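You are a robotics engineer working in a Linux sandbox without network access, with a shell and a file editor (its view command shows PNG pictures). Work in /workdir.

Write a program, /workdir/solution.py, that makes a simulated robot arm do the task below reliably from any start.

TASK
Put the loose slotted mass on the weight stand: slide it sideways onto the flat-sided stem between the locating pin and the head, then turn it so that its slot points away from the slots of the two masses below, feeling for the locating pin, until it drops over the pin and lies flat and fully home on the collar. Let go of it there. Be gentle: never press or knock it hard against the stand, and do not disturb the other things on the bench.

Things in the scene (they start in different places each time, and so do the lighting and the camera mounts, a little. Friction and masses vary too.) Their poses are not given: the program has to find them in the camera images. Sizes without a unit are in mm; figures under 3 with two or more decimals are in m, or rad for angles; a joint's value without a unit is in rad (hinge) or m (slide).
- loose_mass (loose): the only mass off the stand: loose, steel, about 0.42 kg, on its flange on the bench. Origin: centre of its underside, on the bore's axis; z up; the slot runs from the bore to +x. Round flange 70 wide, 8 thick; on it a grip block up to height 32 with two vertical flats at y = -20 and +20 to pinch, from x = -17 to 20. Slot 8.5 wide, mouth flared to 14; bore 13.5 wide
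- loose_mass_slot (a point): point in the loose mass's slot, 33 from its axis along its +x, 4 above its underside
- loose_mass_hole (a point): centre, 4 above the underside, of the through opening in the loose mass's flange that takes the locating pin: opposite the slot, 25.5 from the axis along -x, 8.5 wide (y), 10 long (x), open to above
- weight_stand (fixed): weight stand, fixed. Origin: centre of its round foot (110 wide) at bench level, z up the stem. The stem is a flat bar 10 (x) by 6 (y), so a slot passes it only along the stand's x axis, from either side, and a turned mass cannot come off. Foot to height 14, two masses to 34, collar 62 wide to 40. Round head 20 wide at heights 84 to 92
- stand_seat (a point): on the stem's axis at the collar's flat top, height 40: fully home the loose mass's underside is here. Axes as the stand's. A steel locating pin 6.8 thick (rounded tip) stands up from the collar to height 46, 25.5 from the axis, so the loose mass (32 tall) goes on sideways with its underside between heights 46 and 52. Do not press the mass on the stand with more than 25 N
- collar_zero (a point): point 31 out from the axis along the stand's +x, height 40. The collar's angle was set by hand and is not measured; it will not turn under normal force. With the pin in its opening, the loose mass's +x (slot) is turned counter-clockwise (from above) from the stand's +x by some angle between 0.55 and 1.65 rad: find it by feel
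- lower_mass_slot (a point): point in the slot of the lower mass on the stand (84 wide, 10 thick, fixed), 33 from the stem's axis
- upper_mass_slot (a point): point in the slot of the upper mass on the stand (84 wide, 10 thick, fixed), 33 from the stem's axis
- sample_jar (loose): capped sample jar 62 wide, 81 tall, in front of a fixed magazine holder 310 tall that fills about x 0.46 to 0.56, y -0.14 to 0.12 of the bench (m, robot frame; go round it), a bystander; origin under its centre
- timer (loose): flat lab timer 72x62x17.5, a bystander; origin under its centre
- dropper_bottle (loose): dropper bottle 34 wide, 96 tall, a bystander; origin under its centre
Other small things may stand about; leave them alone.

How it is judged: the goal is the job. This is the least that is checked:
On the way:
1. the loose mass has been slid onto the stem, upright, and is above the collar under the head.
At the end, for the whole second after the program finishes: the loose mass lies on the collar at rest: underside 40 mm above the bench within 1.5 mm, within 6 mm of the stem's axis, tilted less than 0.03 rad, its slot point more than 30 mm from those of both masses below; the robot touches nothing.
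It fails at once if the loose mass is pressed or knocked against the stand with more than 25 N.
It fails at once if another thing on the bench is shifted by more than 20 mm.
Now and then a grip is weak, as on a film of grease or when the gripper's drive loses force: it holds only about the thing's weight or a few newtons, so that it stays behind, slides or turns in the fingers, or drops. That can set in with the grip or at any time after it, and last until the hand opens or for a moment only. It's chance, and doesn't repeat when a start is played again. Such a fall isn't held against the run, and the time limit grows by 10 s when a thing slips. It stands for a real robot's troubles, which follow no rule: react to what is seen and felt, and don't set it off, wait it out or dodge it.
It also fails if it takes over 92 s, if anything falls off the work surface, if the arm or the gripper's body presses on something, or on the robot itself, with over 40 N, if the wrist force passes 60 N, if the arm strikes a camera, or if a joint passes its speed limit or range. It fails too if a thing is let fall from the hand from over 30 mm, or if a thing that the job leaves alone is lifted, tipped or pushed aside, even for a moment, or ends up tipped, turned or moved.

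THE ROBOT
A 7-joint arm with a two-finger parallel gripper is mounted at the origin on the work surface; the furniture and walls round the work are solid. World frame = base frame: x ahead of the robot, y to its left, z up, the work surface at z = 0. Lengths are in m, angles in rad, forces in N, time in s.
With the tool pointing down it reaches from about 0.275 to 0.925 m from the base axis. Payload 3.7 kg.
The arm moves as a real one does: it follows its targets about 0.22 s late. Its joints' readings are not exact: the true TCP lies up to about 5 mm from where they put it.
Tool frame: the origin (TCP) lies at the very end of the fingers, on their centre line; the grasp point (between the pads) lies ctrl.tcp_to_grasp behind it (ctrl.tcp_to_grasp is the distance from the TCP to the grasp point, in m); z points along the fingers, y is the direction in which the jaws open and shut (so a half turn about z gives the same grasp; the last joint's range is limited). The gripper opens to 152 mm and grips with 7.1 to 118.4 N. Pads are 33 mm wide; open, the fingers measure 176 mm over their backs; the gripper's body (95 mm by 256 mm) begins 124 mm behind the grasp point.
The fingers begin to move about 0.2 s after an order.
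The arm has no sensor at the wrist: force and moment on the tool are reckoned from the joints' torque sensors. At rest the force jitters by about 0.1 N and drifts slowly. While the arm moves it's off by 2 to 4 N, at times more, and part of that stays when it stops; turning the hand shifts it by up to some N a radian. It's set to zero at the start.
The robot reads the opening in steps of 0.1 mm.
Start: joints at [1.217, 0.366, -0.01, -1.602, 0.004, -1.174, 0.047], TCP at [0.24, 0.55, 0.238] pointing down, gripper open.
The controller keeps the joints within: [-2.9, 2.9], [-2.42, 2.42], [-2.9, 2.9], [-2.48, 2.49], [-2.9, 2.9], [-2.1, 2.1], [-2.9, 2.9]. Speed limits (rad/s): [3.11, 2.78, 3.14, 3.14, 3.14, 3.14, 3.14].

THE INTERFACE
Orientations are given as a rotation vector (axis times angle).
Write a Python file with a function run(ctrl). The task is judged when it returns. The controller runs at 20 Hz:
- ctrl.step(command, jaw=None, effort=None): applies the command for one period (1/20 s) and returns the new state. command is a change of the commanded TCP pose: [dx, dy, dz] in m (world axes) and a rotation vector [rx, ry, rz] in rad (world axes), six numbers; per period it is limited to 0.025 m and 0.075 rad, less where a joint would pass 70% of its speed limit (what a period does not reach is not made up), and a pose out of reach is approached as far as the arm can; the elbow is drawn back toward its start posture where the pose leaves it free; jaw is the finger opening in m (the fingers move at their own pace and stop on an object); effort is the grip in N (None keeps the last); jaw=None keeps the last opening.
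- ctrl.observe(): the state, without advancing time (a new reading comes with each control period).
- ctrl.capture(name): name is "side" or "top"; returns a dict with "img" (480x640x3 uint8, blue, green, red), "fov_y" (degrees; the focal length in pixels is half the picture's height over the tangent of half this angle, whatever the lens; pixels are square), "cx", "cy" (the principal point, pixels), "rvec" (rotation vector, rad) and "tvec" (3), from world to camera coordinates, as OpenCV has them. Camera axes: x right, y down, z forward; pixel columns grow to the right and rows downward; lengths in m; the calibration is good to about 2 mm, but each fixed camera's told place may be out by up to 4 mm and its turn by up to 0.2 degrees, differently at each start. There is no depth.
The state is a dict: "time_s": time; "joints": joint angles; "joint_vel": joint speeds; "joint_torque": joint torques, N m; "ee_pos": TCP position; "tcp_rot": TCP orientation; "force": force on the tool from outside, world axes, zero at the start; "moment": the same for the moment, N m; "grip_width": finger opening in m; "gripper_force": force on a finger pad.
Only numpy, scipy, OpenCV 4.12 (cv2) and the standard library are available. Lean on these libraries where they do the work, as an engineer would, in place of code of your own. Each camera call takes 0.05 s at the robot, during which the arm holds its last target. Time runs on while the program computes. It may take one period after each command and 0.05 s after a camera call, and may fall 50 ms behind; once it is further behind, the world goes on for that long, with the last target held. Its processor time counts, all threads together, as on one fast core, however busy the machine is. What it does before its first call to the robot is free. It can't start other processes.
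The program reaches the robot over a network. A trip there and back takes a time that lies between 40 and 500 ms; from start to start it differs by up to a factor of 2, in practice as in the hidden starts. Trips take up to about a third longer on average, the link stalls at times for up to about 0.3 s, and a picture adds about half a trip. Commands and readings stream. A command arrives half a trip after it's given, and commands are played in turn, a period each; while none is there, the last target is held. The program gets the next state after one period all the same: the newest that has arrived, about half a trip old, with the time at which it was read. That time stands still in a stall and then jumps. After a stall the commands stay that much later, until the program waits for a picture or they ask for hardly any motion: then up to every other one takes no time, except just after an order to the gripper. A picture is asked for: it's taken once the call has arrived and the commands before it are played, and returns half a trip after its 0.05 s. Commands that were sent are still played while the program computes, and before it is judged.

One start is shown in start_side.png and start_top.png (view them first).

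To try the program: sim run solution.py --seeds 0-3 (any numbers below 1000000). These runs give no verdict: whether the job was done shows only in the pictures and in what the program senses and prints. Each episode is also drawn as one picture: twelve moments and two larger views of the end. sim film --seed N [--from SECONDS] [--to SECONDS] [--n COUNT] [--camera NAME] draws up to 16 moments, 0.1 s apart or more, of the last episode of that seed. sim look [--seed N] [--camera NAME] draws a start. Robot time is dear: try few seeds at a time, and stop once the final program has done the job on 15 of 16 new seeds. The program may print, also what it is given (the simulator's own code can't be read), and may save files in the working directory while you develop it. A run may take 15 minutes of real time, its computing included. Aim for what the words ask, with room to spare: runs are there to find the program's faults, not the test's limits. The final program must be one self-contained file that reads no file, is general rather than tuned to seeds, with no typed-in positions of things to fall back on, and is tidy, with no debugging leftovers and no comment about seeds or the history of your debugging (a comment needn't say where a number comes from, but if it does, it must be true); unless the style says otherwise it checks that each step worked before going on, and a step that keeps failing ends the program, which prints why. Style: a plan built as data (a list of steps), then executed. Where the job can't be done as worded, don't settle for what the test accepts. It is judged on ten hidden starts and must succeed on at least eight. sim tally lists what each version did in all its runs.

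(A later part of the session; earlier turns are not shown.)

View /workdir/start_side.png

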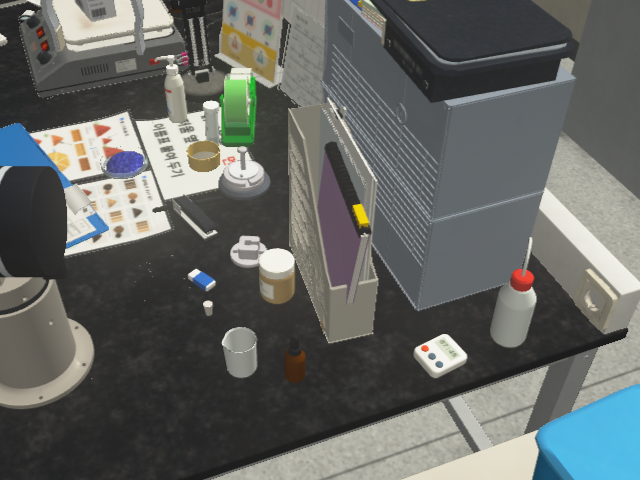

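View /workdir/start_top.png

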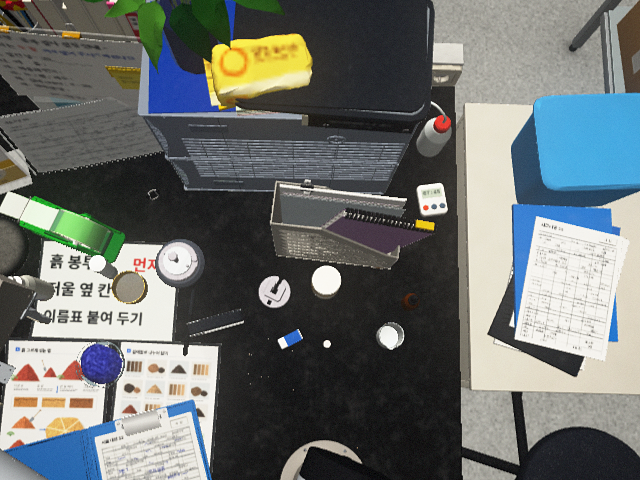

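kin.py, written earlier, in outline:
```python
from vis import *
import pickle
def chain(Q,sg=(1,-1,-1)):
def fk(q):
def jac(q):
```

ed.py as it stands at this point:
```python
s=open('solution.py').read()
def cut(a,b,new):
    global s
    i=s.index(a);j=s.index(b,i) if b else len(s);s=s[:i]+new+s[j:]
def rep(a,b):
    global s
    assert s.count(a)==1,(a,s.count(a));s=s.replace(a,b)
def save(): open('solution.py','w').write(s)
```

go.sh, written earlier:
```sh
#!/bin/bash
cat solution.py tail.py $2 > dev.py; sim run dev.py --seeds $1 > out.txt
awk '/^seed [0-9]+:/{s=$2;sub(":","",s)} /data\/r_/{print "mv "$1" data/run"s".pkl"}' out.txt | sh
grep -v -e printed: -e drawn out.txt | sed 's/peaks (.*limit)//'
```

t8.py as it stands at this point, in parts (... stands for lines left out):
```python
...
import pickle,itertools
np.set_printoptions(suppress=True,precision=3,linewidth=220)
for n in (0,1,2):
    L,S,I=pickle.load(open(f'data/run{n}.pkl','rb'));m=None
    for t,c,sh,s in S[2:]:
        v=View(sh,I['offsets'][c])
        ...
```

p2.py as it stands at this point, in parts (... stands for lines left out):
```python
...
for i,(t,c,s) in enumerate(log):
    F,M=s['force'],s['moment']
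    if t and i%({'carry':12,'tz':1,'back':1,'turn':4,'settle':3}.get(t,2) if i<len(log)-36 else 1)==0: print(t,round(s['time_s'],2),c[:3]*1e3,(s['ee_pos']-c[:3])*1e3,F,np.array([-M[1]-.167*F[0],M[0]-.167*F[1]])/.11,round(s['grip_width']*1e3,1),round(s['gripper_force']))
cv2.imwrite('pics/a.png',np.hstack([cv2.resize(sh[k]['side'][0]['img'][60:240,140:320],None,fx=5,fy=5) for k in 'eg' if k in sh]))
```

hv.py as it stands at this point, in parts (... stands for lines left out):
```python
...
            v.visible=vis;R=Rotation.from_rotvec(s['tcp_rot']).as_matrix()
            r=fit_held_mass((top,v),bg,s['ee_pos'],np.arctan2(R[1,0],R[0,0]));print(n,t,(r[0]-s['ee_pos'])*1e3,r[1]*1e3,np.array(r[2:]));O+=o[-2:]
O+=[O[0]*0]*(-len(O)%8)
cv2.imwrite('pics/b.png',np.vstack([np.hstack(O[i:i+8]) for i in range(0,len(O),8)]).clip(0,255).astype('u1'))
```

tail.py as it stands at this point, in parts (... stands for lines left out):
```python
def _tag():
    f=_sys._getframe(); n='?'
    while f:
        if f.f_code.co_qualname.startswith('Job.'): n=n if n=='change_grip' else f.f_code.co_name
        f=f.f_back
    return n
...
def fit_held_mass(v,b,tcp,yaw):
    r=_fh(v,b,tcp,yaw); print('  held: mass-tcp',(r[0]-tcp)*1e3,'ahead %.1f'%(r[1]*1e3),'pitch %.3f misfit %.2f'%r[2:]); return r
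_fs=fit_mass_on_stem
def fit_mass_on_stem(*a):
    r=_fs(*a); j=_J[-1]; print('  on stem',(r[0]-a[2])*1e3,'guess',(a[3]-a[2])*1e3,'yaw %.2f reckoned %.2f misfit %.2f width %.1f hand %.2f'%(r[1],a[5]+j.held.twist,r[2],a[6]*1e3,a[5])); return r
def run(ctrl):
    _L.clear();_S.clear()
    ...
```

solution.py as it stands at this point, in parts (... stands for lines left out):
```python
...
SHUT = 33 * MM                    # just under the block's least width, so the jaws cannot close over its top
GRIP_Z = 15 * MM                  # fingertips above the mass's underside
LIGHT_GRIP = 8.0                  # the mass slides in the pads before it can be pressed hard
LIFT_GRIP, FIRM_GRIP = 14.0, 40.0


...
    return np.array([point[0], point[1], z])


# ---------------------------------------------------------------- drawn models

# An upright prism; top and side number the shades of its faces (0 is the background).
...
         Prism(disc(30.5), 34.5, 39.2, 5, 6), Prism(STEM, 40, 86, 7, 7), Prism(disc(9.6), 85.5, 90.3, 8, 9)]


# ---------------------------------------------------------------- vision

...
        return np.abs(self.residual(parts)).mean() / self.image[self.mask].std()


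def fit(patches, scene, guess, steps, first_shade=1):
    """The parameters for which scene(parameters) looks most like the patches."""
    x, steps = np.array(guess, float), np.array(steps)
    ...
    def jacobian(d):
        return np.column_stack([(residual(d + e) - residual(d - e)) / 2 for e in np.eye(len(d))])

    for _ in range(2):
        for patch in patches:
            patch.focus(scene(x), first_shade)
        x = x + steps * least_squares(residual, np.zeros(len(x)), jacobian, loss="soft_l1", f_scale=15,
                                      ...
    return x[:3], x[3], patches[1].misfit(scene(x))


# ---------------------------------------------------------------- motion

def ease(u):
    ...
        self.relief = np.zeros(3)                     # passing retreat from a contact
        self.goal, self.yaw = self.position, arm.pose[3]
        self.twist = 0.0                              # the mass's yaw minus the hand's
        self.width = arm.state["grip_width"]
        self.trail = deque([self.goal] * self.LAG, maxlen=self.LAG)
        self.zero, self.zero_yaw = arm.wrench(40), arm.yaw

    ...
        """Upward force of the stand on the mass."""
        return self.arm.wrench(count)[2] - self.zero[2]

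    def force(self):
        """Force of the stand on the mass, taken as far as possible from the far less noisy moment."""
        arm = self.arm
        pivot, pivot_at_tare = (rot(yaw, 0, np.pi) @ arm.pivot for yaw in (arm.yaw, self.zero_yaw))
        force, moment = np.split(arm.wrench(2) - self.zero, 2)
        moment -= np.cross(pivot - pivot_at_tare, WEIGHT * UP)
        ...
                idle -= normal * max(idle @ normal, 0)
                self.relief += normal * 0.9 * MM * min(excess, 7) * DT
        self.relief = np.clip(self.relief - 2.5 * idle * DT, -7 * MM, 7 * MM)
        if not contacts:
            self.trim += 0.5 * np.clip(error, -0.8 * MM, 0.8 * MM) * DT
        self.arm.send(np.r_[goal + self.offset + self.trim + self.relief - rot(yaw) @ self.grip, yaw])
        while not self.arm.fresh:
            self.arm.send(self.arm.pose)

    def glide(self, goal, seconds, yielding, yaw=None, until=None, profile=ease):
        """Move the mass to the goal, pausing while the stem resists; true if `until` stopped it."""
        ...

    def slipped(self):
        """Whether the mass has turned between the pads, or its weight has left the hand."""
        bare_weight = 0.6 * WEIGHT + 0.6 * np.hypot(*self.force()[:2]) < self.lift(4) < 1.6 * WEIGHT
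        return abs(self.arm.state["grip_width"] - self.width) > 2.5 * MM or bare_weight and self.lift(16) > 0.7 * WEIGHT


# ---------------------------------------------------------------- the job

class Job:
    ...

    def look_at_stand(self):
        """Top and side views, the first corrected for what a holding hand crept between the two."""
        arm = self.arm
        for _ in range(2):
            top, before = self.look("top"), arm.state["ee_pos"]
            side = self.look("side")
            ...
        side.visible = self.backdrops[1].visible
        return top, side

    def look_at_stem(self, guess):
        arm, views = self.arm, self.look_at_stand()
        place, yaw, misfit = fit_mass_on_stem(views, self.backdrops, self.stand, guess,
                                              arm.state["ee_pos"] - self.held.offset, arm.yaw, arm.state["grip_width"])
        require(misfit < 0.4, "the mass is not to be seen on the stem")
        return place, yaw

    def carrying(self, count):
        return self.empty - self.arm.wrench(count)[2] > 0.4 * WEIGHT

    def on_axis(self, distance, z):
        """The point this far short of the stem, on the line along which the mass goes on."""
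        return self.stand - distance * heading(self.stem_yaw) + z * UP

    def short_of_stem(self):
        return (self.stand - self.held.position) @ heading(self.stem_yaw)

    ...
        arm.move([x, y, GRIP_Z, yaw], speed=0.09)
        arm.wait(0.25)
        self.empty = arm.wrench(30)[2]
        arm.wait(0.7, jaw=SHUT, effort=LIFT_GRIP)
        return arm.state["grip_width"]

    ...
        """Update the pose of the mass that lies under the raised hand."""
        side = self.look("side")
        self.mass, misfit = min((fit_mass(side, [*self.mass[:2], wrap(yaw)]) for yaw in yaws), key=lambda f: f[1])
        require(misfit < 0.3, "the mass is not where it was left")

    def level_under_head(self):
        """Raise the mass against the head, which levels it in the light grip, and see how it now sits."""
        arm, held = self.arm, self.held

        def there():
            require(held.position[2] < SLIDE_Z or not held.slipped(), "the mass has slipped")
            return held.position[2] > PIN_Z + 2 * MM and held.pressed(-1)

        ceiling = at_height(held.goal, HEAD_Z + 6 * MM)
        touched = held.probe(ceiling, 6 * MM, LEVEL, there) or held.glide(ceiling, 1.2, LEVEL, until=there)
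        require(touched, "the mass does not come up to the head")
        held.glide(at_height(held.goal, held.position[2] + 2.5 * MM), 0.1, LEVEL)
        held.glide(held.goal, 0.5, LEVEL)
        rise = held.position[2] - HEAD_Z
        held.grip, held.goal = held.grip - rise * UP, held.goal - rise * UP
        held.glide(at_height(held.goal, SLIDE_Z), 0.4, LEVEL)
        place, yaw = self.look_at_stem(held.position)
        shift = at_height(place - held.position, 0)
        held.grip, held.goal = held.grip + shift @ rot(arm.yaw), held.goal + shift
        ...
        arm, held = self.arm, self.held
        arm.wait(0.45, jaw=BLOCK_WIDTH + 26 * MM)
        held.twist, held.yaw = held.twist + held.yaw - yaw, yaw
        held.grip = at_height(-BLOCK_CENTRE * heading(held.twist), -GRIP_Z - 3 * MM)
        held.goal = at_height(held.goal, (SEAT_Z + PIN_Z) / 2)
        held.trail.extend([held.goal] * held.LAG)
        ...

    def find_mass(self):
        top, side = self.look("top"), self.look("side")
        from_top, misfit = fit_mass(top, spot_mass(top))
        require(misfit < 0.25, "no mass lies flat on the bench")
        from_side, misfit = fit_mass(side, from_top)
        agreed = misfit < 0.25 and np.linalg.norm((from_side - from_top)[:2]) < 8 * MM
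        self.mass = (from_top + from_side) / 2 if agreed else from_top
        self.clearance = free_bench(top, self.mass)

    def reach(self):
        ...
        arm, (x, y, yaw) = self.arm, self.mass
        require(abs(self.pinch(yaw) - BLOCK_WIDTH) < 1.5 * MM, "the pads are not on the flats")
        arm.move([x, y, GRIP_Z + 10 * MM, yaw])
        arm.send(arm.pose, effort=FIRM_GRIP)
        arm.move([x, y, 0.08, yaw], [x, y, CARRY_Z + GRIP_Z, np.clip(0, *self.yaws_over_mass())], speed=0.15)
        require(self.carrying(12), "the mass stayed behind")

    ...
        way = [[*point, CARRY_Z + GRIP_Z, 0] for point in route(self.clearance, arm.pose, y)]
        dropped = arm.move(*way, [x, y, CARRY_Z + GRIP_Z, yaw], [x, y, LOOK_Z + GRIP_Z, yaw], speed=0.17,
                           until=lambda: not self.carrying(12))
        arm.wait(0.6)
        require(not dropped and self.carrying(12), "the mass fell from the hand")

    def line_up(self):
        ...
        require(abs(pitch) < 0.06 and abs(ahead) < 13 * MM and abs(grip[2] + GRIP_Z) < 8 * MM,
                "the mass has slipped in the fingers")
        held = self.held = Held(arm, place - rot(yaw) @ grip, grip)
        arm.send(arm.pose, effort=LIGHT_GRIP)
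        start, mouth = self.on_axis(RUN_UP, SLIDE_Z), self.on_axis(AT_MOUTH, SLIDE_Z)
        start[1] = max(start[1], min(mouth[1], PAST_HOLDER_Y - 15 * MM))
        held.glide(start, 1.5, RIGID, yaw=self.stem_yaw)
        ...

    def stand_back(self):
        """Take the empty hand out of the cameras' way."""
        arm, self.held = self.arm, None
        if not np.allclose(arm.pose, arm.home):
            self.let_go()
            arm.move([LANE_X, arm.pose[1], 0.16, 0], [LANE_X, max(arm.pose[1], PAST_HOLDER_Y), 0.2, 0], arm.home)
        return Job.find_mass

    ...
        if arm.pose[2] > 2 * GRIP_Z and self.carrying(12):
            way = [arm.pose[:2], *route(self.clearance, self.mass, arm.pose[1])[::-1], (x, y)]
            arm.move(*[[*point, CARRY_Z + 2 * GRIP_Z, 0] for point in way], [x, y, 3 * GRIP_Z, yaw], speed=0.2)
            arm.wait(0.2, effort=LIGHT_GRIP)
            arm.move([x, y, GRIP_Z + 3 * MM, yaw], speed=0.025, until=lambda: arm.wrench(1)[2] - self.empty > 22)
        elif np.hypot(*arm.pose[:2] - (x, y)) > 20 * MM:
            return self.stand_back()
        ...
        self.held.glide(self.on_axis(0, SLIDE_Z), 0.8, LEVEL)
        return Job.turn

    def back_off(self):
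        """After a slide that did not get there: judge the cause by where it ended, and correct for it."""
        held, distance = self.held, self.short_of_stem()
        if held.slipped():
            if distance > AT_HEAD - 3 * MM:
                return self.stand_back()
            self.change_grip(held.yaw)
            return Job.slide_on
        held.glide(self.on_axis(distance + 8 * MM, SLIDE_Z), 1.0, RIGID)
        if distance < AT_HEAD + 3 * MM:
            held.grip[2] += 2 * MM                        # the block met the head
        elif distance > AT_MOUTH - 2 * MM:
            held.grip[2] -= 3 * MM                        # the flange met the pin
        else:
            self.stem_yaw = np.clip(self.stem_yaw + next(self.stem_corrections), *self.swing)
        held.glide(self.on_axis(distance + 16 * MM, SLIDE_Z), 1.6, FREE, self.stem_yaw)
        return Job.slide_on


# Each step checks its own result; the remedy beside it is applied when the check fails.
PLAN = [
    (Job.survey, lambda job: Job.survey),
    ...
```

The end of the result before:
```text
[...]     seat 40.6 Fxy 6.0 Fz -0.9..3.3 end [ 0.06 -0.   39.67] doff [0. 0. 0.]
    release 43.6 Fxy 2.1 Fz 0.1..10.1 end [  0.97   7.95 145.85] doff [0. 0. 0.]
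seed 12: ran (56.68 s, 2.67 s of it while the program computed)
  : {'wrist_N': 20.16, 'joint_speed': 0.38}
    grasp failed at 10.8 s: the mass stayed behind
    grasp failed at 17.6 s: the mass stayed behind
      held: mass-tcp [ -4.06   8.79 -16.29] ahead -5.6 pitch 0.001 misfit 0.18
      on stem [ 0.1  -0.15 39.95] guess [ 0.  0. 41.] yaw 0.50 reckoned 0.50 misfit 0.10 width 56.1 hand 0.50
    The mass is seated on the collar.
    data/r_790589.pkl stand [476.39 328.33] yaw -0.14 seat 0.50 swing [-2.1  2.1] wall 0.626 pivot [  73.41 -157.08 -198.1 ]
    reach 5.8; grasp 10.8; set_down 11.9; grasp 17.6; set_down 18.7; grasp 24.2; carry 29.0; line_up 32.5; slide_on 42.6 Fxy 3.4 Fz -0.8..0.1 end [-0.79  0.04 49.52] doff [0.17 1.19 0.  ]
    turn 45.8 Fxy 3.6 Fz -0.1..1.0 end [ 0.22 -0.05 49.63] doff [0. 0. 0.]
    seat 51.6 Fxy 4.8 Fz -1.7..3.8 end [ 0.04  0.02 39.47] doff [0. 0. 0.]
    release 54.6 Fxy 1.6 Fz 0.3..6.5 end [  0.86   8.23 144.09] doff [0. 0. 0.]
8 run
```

```bash
cd /workdir; cat > fz.py <<'E'
from kin import plot
from solution import *
import pickle,sys
o=[]
for a in sys.argv[1:]:
    n,t0,t1=map(int,a.split(':'));L,S,I=pickle.load(open(f'data/run{n}.pkl','rb'));L=[l for l in L if t0<l['s']['time_s']<t1]
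    g=lambda k:np.array([l['s'][k] for l in L]);r=Rotation.from_rotvec(g('tcp_rot')).apply(I['pivot']);m=g('moment')-np.cross(r,g('force'));u=np.cross(-r,UP)
    plot([(f'seed {n} Fz(red) Fz from moment(green) grip/4(blue) z/20(black)',[g('force')[:,2],(m*u).sum(1)/(u*u).sum(1),g('gripper_force')/4,g('ee_pos')[:,2]*50],-10,11)],g('time_s'),'pics/a.png',H=260);o.append(cv2.imread('pics/a.png'))
cv2.imwrite('pics/a.png',np.vstack(o))
E
python3 fz.py 5:8:62 7:8:28 10:8:22 9:5:22 12:5:30
cat > sh.py <<'E'
from solution import *
import pickle,sys
o=[]
for a in sys.argv[1:]:
    n,t0,t1=map(int,a.split(':'));L,S,I=pickle.load(open(f'data/run{n}.pkl','rb'))
    for t,c,sh,s in S:
        if t0<s['time_s']<t1:
            im=cv2.resize(Patch(View(sh),I['stand']+[-.04,0,.04],48).crop(sh[0]['img']),(480,480),interpolation=cv2.INTER_CUBIC);cv2.putText(im,f"{n} {t} {s['time_s']:.1f}",(5,20),0,.7,(0,0,255),2);o.append(im)
o+=[o[0]*0]*(-len(o)%4);cv2.imwrite('pics/b.png',np.vstack([np.hstack(o[i:i+4]) for i in range(0,len(o),4)]))
E
python3 sh.py 7:15:31 10:13:25 10:40:42 5:51:62
```

View /workdir/pics/a.png

View /workdir/pics/b.png

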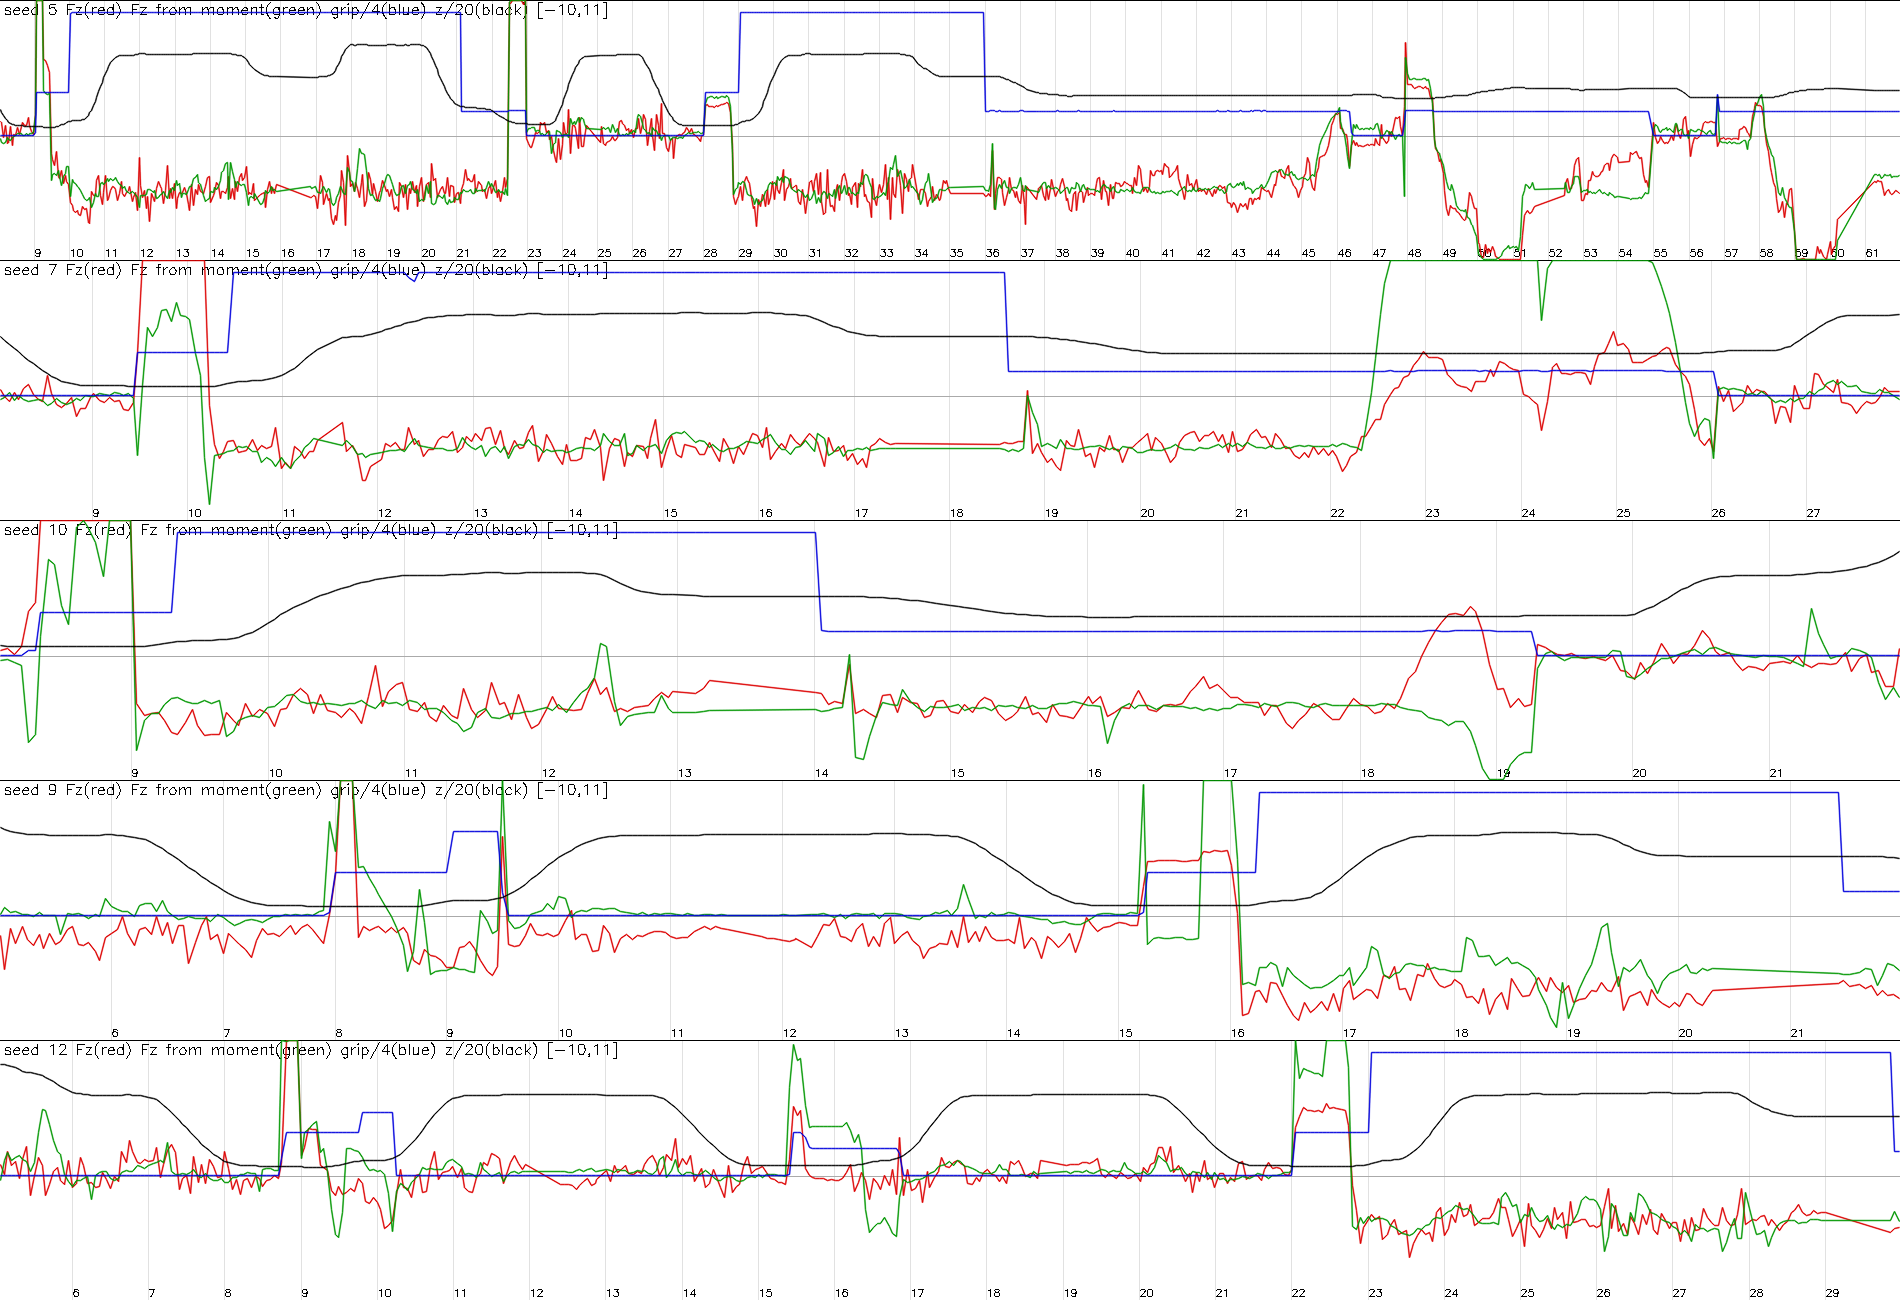

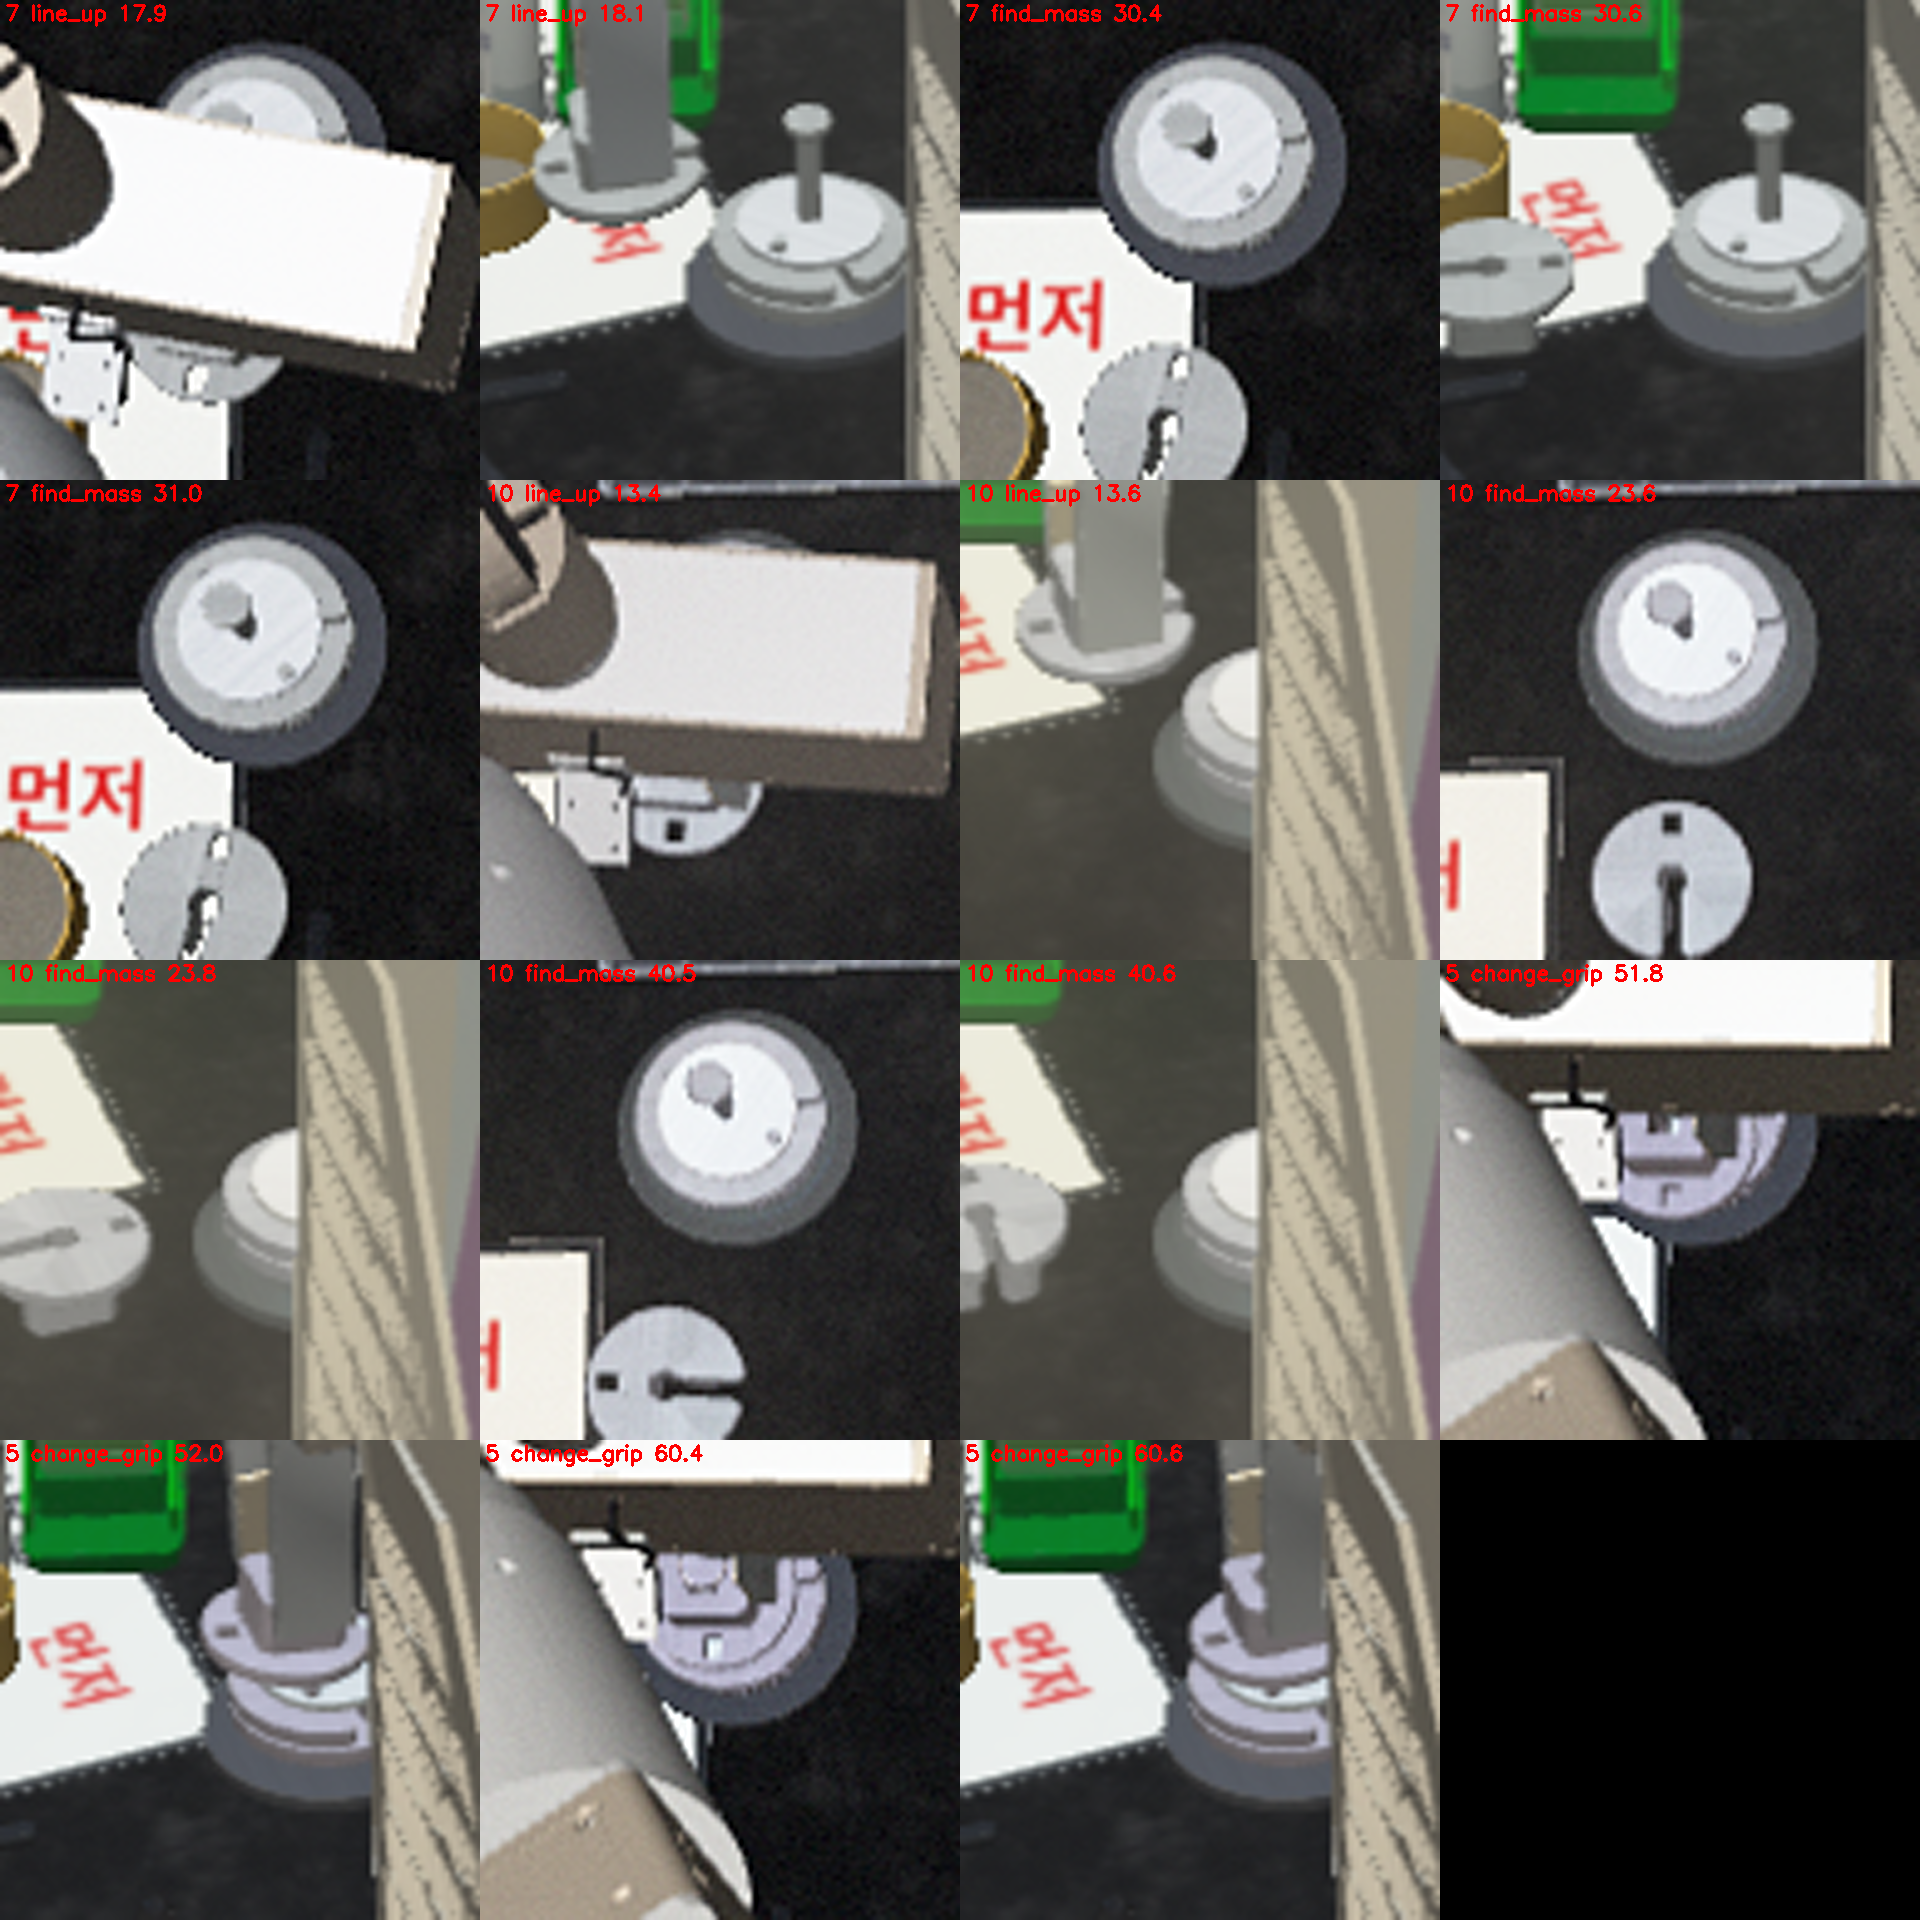

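```bash
cd /workdir; python3 - <<'E'
from ed import *
import ed
rep("LIFT_GRIP, FIRM_GRIP = 14.0, 40.0","CARRY_GRIP = 14.0");rep("effort=LIFT_GRIP","effort=CARRY_GRIP")
cut('def fit_mass_on_stem','# ------------------------------------------------'+'---------------- motion','''def fit_mass_on_stem(views, backdrops, stand, guess, yaws, tips, hand_yaw, opening):
    """Position and yaw (near one of `yaws`) of the level mass on the stem, and the side view's misfit."""
    top, side = views
    turn = rot(hand_yaw)
    near = turn[:, 1] * (opening / 2 + 6 * MM) * np.sign((side.eye - tips) @ turn[:, 1])
    head = [Prism(STEM, guess[2] / MM + 32, 86, 2, 2), STAND[-1]._replace(top=5, side=2)], stand, np.eye(3)

    def scene(x):
        mass = x[:3], rot(x[3])
        return [(FLANGE, *mass), (FINGER, tips - near, turn), (BLOCK, *mass), head, (FINGER, tips + near, turn)]

    def cost(x):
        return sum(np.abs(patch.residual(scene(x))).sum() for patch in patches)

    top.visible = past_hand(top, tips, hand_yaw)
    patches = patches_at(views, backdrops, guess + 10 * MM * UP)
    for patch in patches:
        patch.focus([(FLANGE + BLOCK, guess, turn)])
    x = np.r_[guess, yaws[0]]
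    x = min((x + np.r_[shift, 0, 0] * MM for shift in product((-2.5, 0, 2.5), repeat=2)), key=cost)
    x = min((np.r_[x[:3], yaw] for yaw in yaws), key=cost)
    x = fit(patches, scene, x, [0.4 * MM] * 3 + [0.02], rounds=1)
    return x[:3], x[3], patches[1].misfit(scene(x))


''')
rep("steps, first_shade=1):","steps, first_shade=1, rounds=2):");rep("    for _ in range(2):\n        for patch","    for _ in range(rounds):\n        for patch")
cut('    def look_at_stem','    def carrying','''    def look_at_stem(self, guess):
        """Position and yaw of the mass on the stem; if it is gripped, the width narrows down the yaw."""
        arm, held, views = self.arm, self.held, self.look_at_stand()
        opening, twists = arm.state["grip_width"], np.arange(-7, 20) * np.pi / 26
        if arm.state["gripper_force"] > 1:
            mismatch = abs(np.ptp(BLOCK[0].outline @ [np.sin(twists), np.cos(twists)], axis=0) * MM - opening)
            twists = twists[mismatch < mismatch.min() + 2 * MM]
        yaws = arm.yaw + twists[np.argsort(abs(twists - held.twist))]
        place, yaw, misfit = fit_mass_on_stem(views, self.backdrops, self.stand, guess, yaws,
                                              arm.state["ee_pos"] - held.offset, arm.yaw, opening)
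        astray = abs((place - self.stand) @ heading(self.stem_yaw + np.pi / 2))
        require(misfit < 0.4 and astray < 5 * MM, "the mass is not to be seen on the stem")
        return place, yaw

''')
rep('''        self.width = arm.state["grip_width"]
''','''        self.width, self.unloaded = arm.state["grip_width"], 0.0
''')
cut('    def force(self)','    def step(','''    def load(self):
        """Force and moment since the tare, and the pivot's place in the hand in world axes."""
        arm = self.arm
        pivot, pivot_at_tare = (rot(yaw, 0, np.pi) @ arm.pivot for yaw in (arm.yaw, self.zero_yaw))
        force, moment = np.split(arm.wrench(2) - self.zero, 2)
        return force, moment - np.cross(pivot - pivot_at_tare, WEIGHT * UP), pivot

    def force(self):
        """Force of the stand on the mass, taken as far as possible from the far less noisy moment."""
        force, moment, pivot = self.load()
        to_moment = np.cross(np.eye(3), -self.MOMENT_ARM * UP - pivot)
        to_force = np.linalg.solve(to_moment.T @ to_moment + 0.03 ** 2 * np.eye(3), to_moment.T)
        rest = force - to_force @ to_moment @ force
        return to_force @ moment + rest * (np.linalg.norm(rest) > self.NOISE)

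    def hangs_free(self):
        """Whether the moment is too small for a vertical force of any size to be acting."""
        force, moment, pivot = self.load()
        return np.hypot(*moment[:2]) < 1.5 * np.hypot(*pivot[:2]) and abs(force[2]) < 5.0

    def pressed(self, sense, least=NOISE):
        """Whether the stand pushes the mass up (1) or down (-1) by more than friction on the stem explains."""
        return sense * self.lift(2) > least + 0.6 * np.hypot(*self.force()[:2]) and not self.hangs_free()

''')
rep('''        if not contacts:
            self.trim += 0.5 * np.clip(error, -0.8 * MM, 0.8 * MM) * DT
''','''        if not contacts:
            self.trim += 0.5 * np.clip(error, -0.8 * MM, 0.8 * MM) * DT
            self.zero[2] += self.hangs_free() * 0.4 * self.lift(1) * DT
        weightless = self.pressed(1, 0.5 * WEIGHT) and self.lift(4) < 1.7 * WEIGHT
        self.unloaded = np.clip(self.unloaded + (DT if weightless else -DT), 0, 1.0)
''')
cut('        bare_weight =','# ------------------------------------------------'+'---------------- the job','''        return abs(self.arm.state["grip_width"] - self.width) > 2.5 * MM or self.unloaded > 0.7


''')
cut('        def there():','        rise = held','''        def there():
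            if held.position[2] < PIN_Z:
                held.unloaded = 0.0
            require(not held.slipped(), "the mass has slipped")
            return held.position[2] > (SLIDE_Z if held.pressed(-1) else HEAD_Z + 2 * MM)

        ceiling, offset = at_height(held.goal, HEAD_Z + 7 * MM), held.offset.copy()
        arrived = held.probe(ceiling, 6 * MM, LEVEL, there) or held.glide(ceiling, 1.5, LEVEL, until=there)
        held.glide(at_height(held.goal, held.position[2] + 2 * MM), 0.1, LEVEL)
        held.glide(held.goal, 0.5, LEVEL)
        held.offset = offset              # friction on the head says nothing about where the stem is
        require(arrived and held.lift(8) < 0, "the mass does not come up to the head")
''')
rep('''        held.glide(at_height(held.goal, SLIDE_Z), 0.4, LEVEL)
''','''        held.glide(at_height(held.goal, SLIDE_Z), 0.4, RIGID)
''')
rep("-GRIP_Z - 3 * MM)","-GRIP_Z - 2 * MM)")
cut('        from_top, misfit = fit_mass(top','        self.clearance = free','''        from_top, top_misfit = fit_mass(top, spot_mass(top))
        from_side, side_misfit = fit_mass(side, from_top)
        agreed = (abs(from_side - from_top) < [8 * MM, 8 * MM, 0.15]).all()
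        require(agreed and top_misfit < 0.3 and side_misfit < 0.45, "no mass lies on its flange on the bench")
        self.mass = (from_top + from_side) / 2
''')
rep('require(misfit < 0.3, "the mass is not where','require(misfit < 0.35, "the mass is not where')
rep('''        arm.send(arm.pose, effort=FIRM_GRIP)
''','''        arm.wait(0.7)
        require(self.carrying(8) and arm.state["gripper_force"] > 0.8 * CARRY_GRIP, "the grip is weak")
''')
rep('''        arm.wait(0.6)
        require(not dropped''','''        for effort in np.linspace(CARRY_GRIP, LIGHT_GRIP, 13):    # a sudden change would let the mass slide
            arm.send(arm.pose, effort=effort)
        arm.wait(0.25)
        require(not dropped''')
rep("        arm.send(arm.pose, effort=LIGHT_GRIP)\n","")
rep("            arm.wait(0.2, effort=LIGHT_GRIP)\n","")
rep('''        arm = self.arm
        views = self.look_at_stand()
''','''        arm, self.held = self.arm, None
        require(self.carrying(12), "the mass fell from the hand")
        views = self.look_at_stand()
''')
cut('    def back_off','# Each step checks','''    def back_off(self):
        """After a slide that did not get there: grip afresh if the stand can bear the mass, else start anew."""
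        held, distance = self.held, self.short_of_stem()
        if distance < AT_HEAD - 3 * MM and (held.slipped() or distance < 8 * MM or not self.carrying(8)):
            self.change_grip(held.yaw)
            return Job.slide_on
        held.probe(self.on_axis(AT_MOUTH + 10 * MM, SLIDE_Z + 1 * MM), 12 * MM, FREE)
        if AT_HEAD + 2 * MM < distance < AT_MOUTH - 4 * MM:       # the stem is askew in the mouth
            self.stem_yaw = np.clip(self.stem_yaw + next(self.stem_corrections), *self.swing)
        self.arm.move(self.look_pose())
        self.arm.wait(0.8)
        return Job.line_up


''')
rep('''    def short_of_stem''','''    def look_pose(self):
        """The hand's pose in which both cameras see the held mass next to the stand."""
        x, y, _ = self.stand
        return np.array([x - RUN_UP - 8 * MM, max(y, PAST_HOLDER_Y), LOOK_Z + GRIP_Z, self.stem_yaw])

    def short_of_stem''')
cut("        arm = self.arm\n        x, y = self.stand[0] - RUN_UP","        for effort in",'''        arm, end = self.arm, self.look_pose()
        way = [[*point, CARRY_Z + GRIP_Z, 0] for point in route(self.clearance, arm.pose, end[1])]
        dropped = arm.move(*way, end + [0, 0, CARRY_Z - LOOK_Z, 0], end, speed=0.17,
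                           until=lambda: arm.state["grip_width"] < BLOCK_WIDTH - 2 * MM)
''')
rep('''        return self.empty - self.arm.wrench(count)[2] > 0.4 * WEIGHT''','''        """Whether the block is between the pads and at least some of its weight on the hand."""
        return self.arm.state["gripper_force"] > 1 and self.empty - self.arm.wrench(count)[2] > 0.25 * WEIGHT''')
save()
t=open('tail.py').read().replace("a[5]+j.held.twist,r[2],a[6]*1e3,a[5]","a[6]+j.held.twist,r[2],a[7]*1e3,a[6]");open('tail.py','w').write(t)
E
cat > os_.py <<'E'
from solution import *
import pickle,sys,time
np.set_printoptions(suppress=True,precision=2,linewidth=200);rng=np.random.default_rng(0)
for n in sys.argv[1:]:
    L,S,I=pickle.load(open(f'data/run{n}.pkl','rb'));bg=View(S[0][2]),View(S[1][2]);vis=beside_holder(bg[1],find_holder_corner(bg[1]));off=[l['off'] for l in L if l['off'] is not None][0]
    for t,c,sh,s in S:
        v=View(sh,I['offsets'][c])
        if c=='top': top=v;b=s['ee_pos']
        elif t=='change_grip':
            top.eye+=s['ee_pos']-b;v.visible=vis;R=Rotation.from_rotvec(s['tcp_rot']).as_matrix();y=np.arctan2(R[1,0],R[0,0]);l=[l for l in L if l['s']['time_s']<s['time_s']][-1];t0=time.time()
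            o=[fit_mass_on_stem((top,v),bg,I['stand'],l['pos']+rng.normal(size=3)*.0012*(k>0),y+np.arange(-7,20)*np.pi/26,s['ee_pos']-off,y,s['grip_width']) for k in range(4)]
            print(n,round(s['time_s'],1),*[np.r_[(r[0]-I['stand'])*1e3,r[1]] for r in o],round((time.time()-t0)/4,2))
E
python3 os_.py 5 9; ./go.sh 5,7,10,13-15 > o2.txt; cat o2.txt | cut -c1-150
```

```text
5 52.0 [-16.35  -0.4   54.71  -0.08] [-16.32  -0.22  54.3   -0.07] [-16.35  -0.15  54.34  -0.07] [-16.3   -0.31  54.59  -0.08] 0.36
5 60.6 [-2.43 -0.01 49.54  1.56] [-3.89  1.31 48.97  0.  ] [-2.39 -0.05 49.6   1.58] [-2.48 -0.02 49.57  1.55] 0.36
5 80.3 [ 1.68  1.18 52.67 -0.14] [ 1.63  1.02 52.9  -0.13] [ 1.72  1.16 52.71 -0.14] [ 1.66  1.16 52.68 -0.14] 0.34
5 92.4 [ 0.8   1.6  51.05  0.43] [ 0.76  1.32 51.24  0.43] [ 0.77  1.46 51.19  0.43] [ 0.73  1.21 51.36  0.43] 0.33
5 108.4 [ 1.3   3.24 51.28  1.  ] [ 1.22  3.38 51.13  1.  ] [ 1.18  3.33 51.23  1.01] [ 1.24  3.19 51.29  1.  ] 0.3
5 108.8 [ 1.13  2.25 52.3   1.01] [ 1.1   2.21 52.37  1.02] [ 1.1   2.1  52.36  1.02] [ 1.14  2.14 52.45  1.  ] 0.27
9 43.3 [ 1.42  0.18 52.06  0.35] [ 1.38 -0.05 52.25  0.35] [ 1.43  0.3  51.99  0.35] [ 1.45  0.19 52.1   0.35] 0.33
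seed 5: ran (54.03 s, 2.63 s of it while the program computed)
  : {'wrist_N': 19.6, 'joint_speed': 0.38}
      held: mass-tcp [ -0.95   6.33 -14.04] ahead -3.5 pitch 0.004 misfit 0.16
      on stem [ 1.05 -0.07 49.9 ] guess [-0.35 -0.03 51.79] yaw 0.42 reckoned 0.38 misfit 0.14 width 48.6 hand -0.38
      on stem [ 0.26 -0.49 39.87] guess [ 0.  0. 41.] yaw 0.93 reckoned 0.95 misfit 0.12 width 64.6 hand 0.15
    The mass is seated on the collar.
    data/r_371170.pkl stand [538.44 316.18] yaw -0.03 seat 0.95 swing [-0.91  0.39] wall 0.628 pivot [ -60.77 -143.    290.8 ]
    reach 6.1; grasp 11.8; carry 16.7; line_up 20.0; slide_on 29.9 Fxy 3.9 Fz -0.8..0.7 end [-0.88  0.01 49.5 ] doff [0.02 0.6  0.  ]
    turn 33.7 Fxy 3.4 Fz -0.6..2.1 end [-0.98 -0.47 45.93] doff [0.05 0.05 0.  ]
    change_grip 40.6 Fxy 3.2 Fz -6.4..5.0 end [-0.35 -0.03 51.79] doff [0. 0. 0.]
    turn 44.3 Fxy 1.8 Fz -0.8..0.6 end [-0.01  0.02 49.72] doff [-0.12 -0.    0.  ]
    seat 49.0 Fxy 2.4 Fz -0.4..3.8 end [ 0.26 -0.13 40.6 ] doff [0.41 0.44 0.  ]
    release 51.9 Fxy 2.8 Fz 3.0..5.9 end [  0.49   8.9  138.86] doff [0. 0. 0.]
seed 7: ran (55.49 s, 2.56 s of it while the program computed)
  : {'wrist_N': 21.22, 'joint_speed': 0.43}
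      held: mass-tcp [ -4.2    6.56 -14.83] ahead -4.5 pitch 0.002 misfit 0.18
      on stem [ 0.63  0.1  52.97] guess [-0.2  -0.18 52.21] yaw 0.40 reckoned 0.40 misfit 0.12 width 48.5 hand -0.15
      on stem [ 0.36  0.28 39.95] guess [ 0.  0. 41.] yaw 0.68 reckoned 0.70 misfit 0.11 width 64.4 hand 0.15
    The mass is seated on the collar.
    data/r_093961.pkl stand [516.52 323.3 ] yaw -0.19 seat 0.70 swing [-1.05  0.6 ] wall 0.626 pivot [ 44.31 -37.37 112.96]
    reach 6.6; grasp 13.1; carry 18.3; line_up 21.9; slide_on 31.8 Fxy 2.4 Fz -0.1..2.8 end [-0.63  0.03 49.52] doff [0.01 0.05 0.  ]
    turn 36.1 Fxy 6.4 Fz -1.3..2.0 end [-0.07  0.43 46.47] doff [0. 0. 0.]
    change_grip 42.0 Fxy 4.3 Fz -8.3..6.5 end [-0.2  -0.18 52.21] doff [0. 0. 0.]
    turn 45.5 Fxy 1.2 Fz -4.0..0.1 end [ 0.27  0.23 50.11] doff [0. 0. 0.]
    seat 50.5 Fxy 2.4 Fz -0.4..3.8 end [ 0.58  0.38 40.3 ] doff [ 0.3  -0.62  0.  ]
    release 53.5 Fxy 1.8 Fz 0.5..6.7 end [  0.18   9.73 142.49] doff [0. 0. 0.]
seed 10: ran (59.9 s, 2.98 s of it while the program computed)
  : {'wrist_N': 23.86, 'joint_speed': 0.19}
      held: mass-tcp [  2.76   7.85 -19.77] ahead -0.2 pitch -0.009 misfit 0.13
      on stem [-0.56  0.39 52.29] guess [-0.8 -0.  51.8] yaw 0.29 reckoned 0.24 misfit 0.08 width 48.7 hand -0.39
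      on stem [ 0.75 -0.84 50.21] guess [ 1.54  1.63 52.92] yaw 0.75 reckoned 0.73 misfit 0.08 width 45.2 hand -0.39
      on stem [-0.98  1.02 40.17] guess [ 0.  0. 41.] yaw 1.08 reckoned 1.03 misfit 0.08 width 61.2 hand -0.11
    The mass is seated on the collar.
    data/r_054966.pkl stand [554.96 270.76] yaw -0.08 seat 1.03 swing [-0.39  0.25] wall 0.628 pivot [-87.91  72.63 -60.24]
    reach 5.2; grasp 11.4; carry 14.2; line_up 17.5; slide_on 27.5 Fxy 0.4 Fz -0.1..0.2 end [-1.05  0.09 49.5 ] doff [0. 0. 0.]
    turn 30.9 Fxy 5.9 Fz -0.6..6.8 end [-0.87 -0.16 46.43] doff [0. 0. 0.]
    change_grip 37.3 Fxy 4.5 Fz -6.9..10.5 end [-0.8 -0.  51.8] doff [0. 0. 0.]
    turn 41.8 Fxy 6.0 Fz -1.3..0.8 end [-1.18 -0.2  45.88] doff [0. 0. 0.]
    change_grip 47.6 Fxy 4.6 Fz -10.0..10.1 end [ 1.54  1.63 52.92] doff [0. 0. 0.]
    turn 50.5 Fxy 1.4 Fz -3.6..0.1 end [ 0.39  0.33 49.8 ] doff [-0.01  0.    0.  ]
    seat 54.9 Fxy 3.7 Fz -0.7..4.7 end [ 0.49  0.37 40.9 ] doff [-0.09 -0.09  0.  ]
    release 57.8 Fxy 2.2 Fz 0.2..7.0 end [ -0.36   9.63 141.63] doff [0. 0. 0.]
seed 13: ran (51.53 s, 2.97 s of it while the program computed)
  : {'wrist_N': 21.14, 'joint_speed': 0.2}
      held: mass-tcp [ -1.55   6.08 -14.34] ahead -6.7 pitch 0.001 misfit 0.17
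      on stem [-0.07  1.65 50.48] guess [ 0.28  0.02 52.27] yaw 0.21 reckoned 0.23 misfit 0.12 width 48.4 hand -0.32
      on stem [ 0.35 -1.1  39.8 ] guess [ 0.  0. 41.] yaw 0.51 reckoned 0.53 misfit 0.09 width 64.3 hand 0.00
    The mass is seated on the collar.
    data/r_446565.pkl stand [547.7 319.7] yaw -0.16 seat 0.53 swing [-0.88  0.31] wall 0.630 pivot [-151.9    -3.8     6.92]
    reach 5.6; grasp 11.2; carry 14.3; line_up 18.0; slide_on 28.4 Fxy 0.1 Fz -0.0..0.0 end [-0.67  0.11 49.5 ] doff [0. 0. 0.]
    turn 32.1 Fxy 5.9 Fz -1.7..1.2 end [-1.15 -0.47 46.14] doff [-0.04  0.03  0.  ]
    change_grip 38.0 Fxy 2.3 Fz -6.4..5.7 end [ 0.28  0.02 52.27] doff [0. 0. 0.]
    turn 41.0 Fxy 0.3 Fz -3.3..0.0 end [ 0.16  0.16 49.86] doff [0. 0. 0.]
    seat 46.3 Fxy 6.5 Fz -1.6..1.6 end [ 0.71  0.39 40.12] doff [0. 0. 0.]
    release 49.2 Fxy 2.1 Fz 3.6..6.7 end [  0.32   9.33 141.85] doff [0. 0. 0.]
seed 14: ran (71.97 s, 3.13 s of it while the program computed)
  : {'wrist_N': 19.73, 'joint_speed': 0.4}
      held: mass-tcp [ -4.71   2.57 -15.18] ahead -4.9 pitch 0.006 misfit 0.18
      on stem [ 0.24  1.01 49.98] guess [-0.01  1.27 52.35] yaw 0.35 reckoned 0.33 misfit 0.16 width 47.7 hand -0.59
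      on stem [ 0.25  0.43 53.13] guess [-0.6  -0.   52.21] yaw 1.33 reckoned 1.29 misfit 0.12 width 36.9 hand -0.22
      on stem [-1.15  1.14 39.9 ] guess [ 0.  0. 41.] yaw 1.68 reckoned 1.66 misfit 0.10 width 56.0 hand 0.11
    The mass is seated on the collar.
    data/r_077935.pkl stand [538.88 279.88] yaw 0.33 seat 1.66 swing [-0.59  0.35] wall 0.624 pivot [-21.36 -93.83 -10.39]
    reach 6.4; square_up 12.9; grasp 19.4; carry 24.6; line_up 28.1; slide_on 38.0 Fxy 2.7 Fz -0.3..0.8 end [-0.52 -0.23 49.5 ] doff [0. 0. 0.]
    turn 39.3 Fxy 5.1 Fz -0.1..2.9 end [ 0.65  0.32 47.03] doff [-0. -0.  0.]
    change_grip 46.6 Fxy 7.8 Fz -6.8..8.9 end [-0.01  1.27 52.35] doff [0. 0. 0.]
    turn 53.0 Fxy 3.2 Fz -1.2..0.3 end [ 0.18  0.17 46.23] doff [0. 0. 0.]
    change_grip 59.2 Fxy 4.2 Fz -7.7..5.4 end [-0.6  -0.   52.21] doff [0. 0. 0.]
    turn 62.6 Fxy 6.9 Fz -3.4..1.3 end [-0.11 -0.02 49.67] doff [-0.05 -0.07  0.  ]
    seat 66.9 Fxy 4.5 Fz -0.5..6.7 end [-1.    0.16 40.73] doff [ 0.15 -0.08  0.  ]
    release 69.8 Fxy 2.8 Fz 0.2..14.5 end [  0.63   9.06 140.71] doff [0. 0. 0.]
seed 15: ran (63.82 s, 2.98 s of it while the program computed)
  : {'wrist_N': 22.8, 'joint_speed': 0.4}
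    grasp failed at 12.2 s: the mass stayed behind
      held: mass-tcp [ -1.29   7.8  -16.75] ahead -4.8 pitch 0.004 misfit 0.22
      on stem [ 1.22 -0.96 52.44] guess [-1.54 -0.8  52.19] yaw 0.44 reckoned 0.52 misfit 0.16 width 48.1 hand -0.04
      on stem [-0.02 -0.74 40.06] guess [ 0.  0. 41.] yaw 0.88 reckoned 0.89 misfit 0.11 width 64.2 hand 0.41
    The mass is seated on the collar.
    data/r_538005.pkl stand [526.47 315.73] yaw -0.37 seat 0.89 swing [-0.98  0.53] wall 0.628 pivot [111.57 -86.96 -76.53]
    reach 6.5; grasp 12.2; set_down 13.4; grasp 20.2; carry 25.6; line_up 29.1; slide_on 39.1 Fxy 3.2 Fz -0.1..0.9 end [-0.71  0.37 49.48] doff [0.58 
    turn 44.5 Fxy 6.2 Fz -2.0..0.8 end [-0.23  0.52 46.44] doff [0. 0. 0.]
    change_grip 50.4 Fxy 4.9 Fz -6.2..7.0 end [-1.54 -0.8  52.19] doff [0. 0. 0.]
    turn 53.6 Fxy 9.5 Fz -7.2..3.5 end [ 0.06 -0.05 49.47] doff [-0.34 -0.11  0.  ]
    seat 58.7 Fxy 4.1 Fz -1.4..4.5 end [ 0.57  0.32 40.27] doff [ 0.29 -0.62  0.  ]
    release 61.6 Fxy 4.0 Fz 0.5..6.0 end [  0.21   8.96 143.23] doff [0. 0. 0.]
6 run
```

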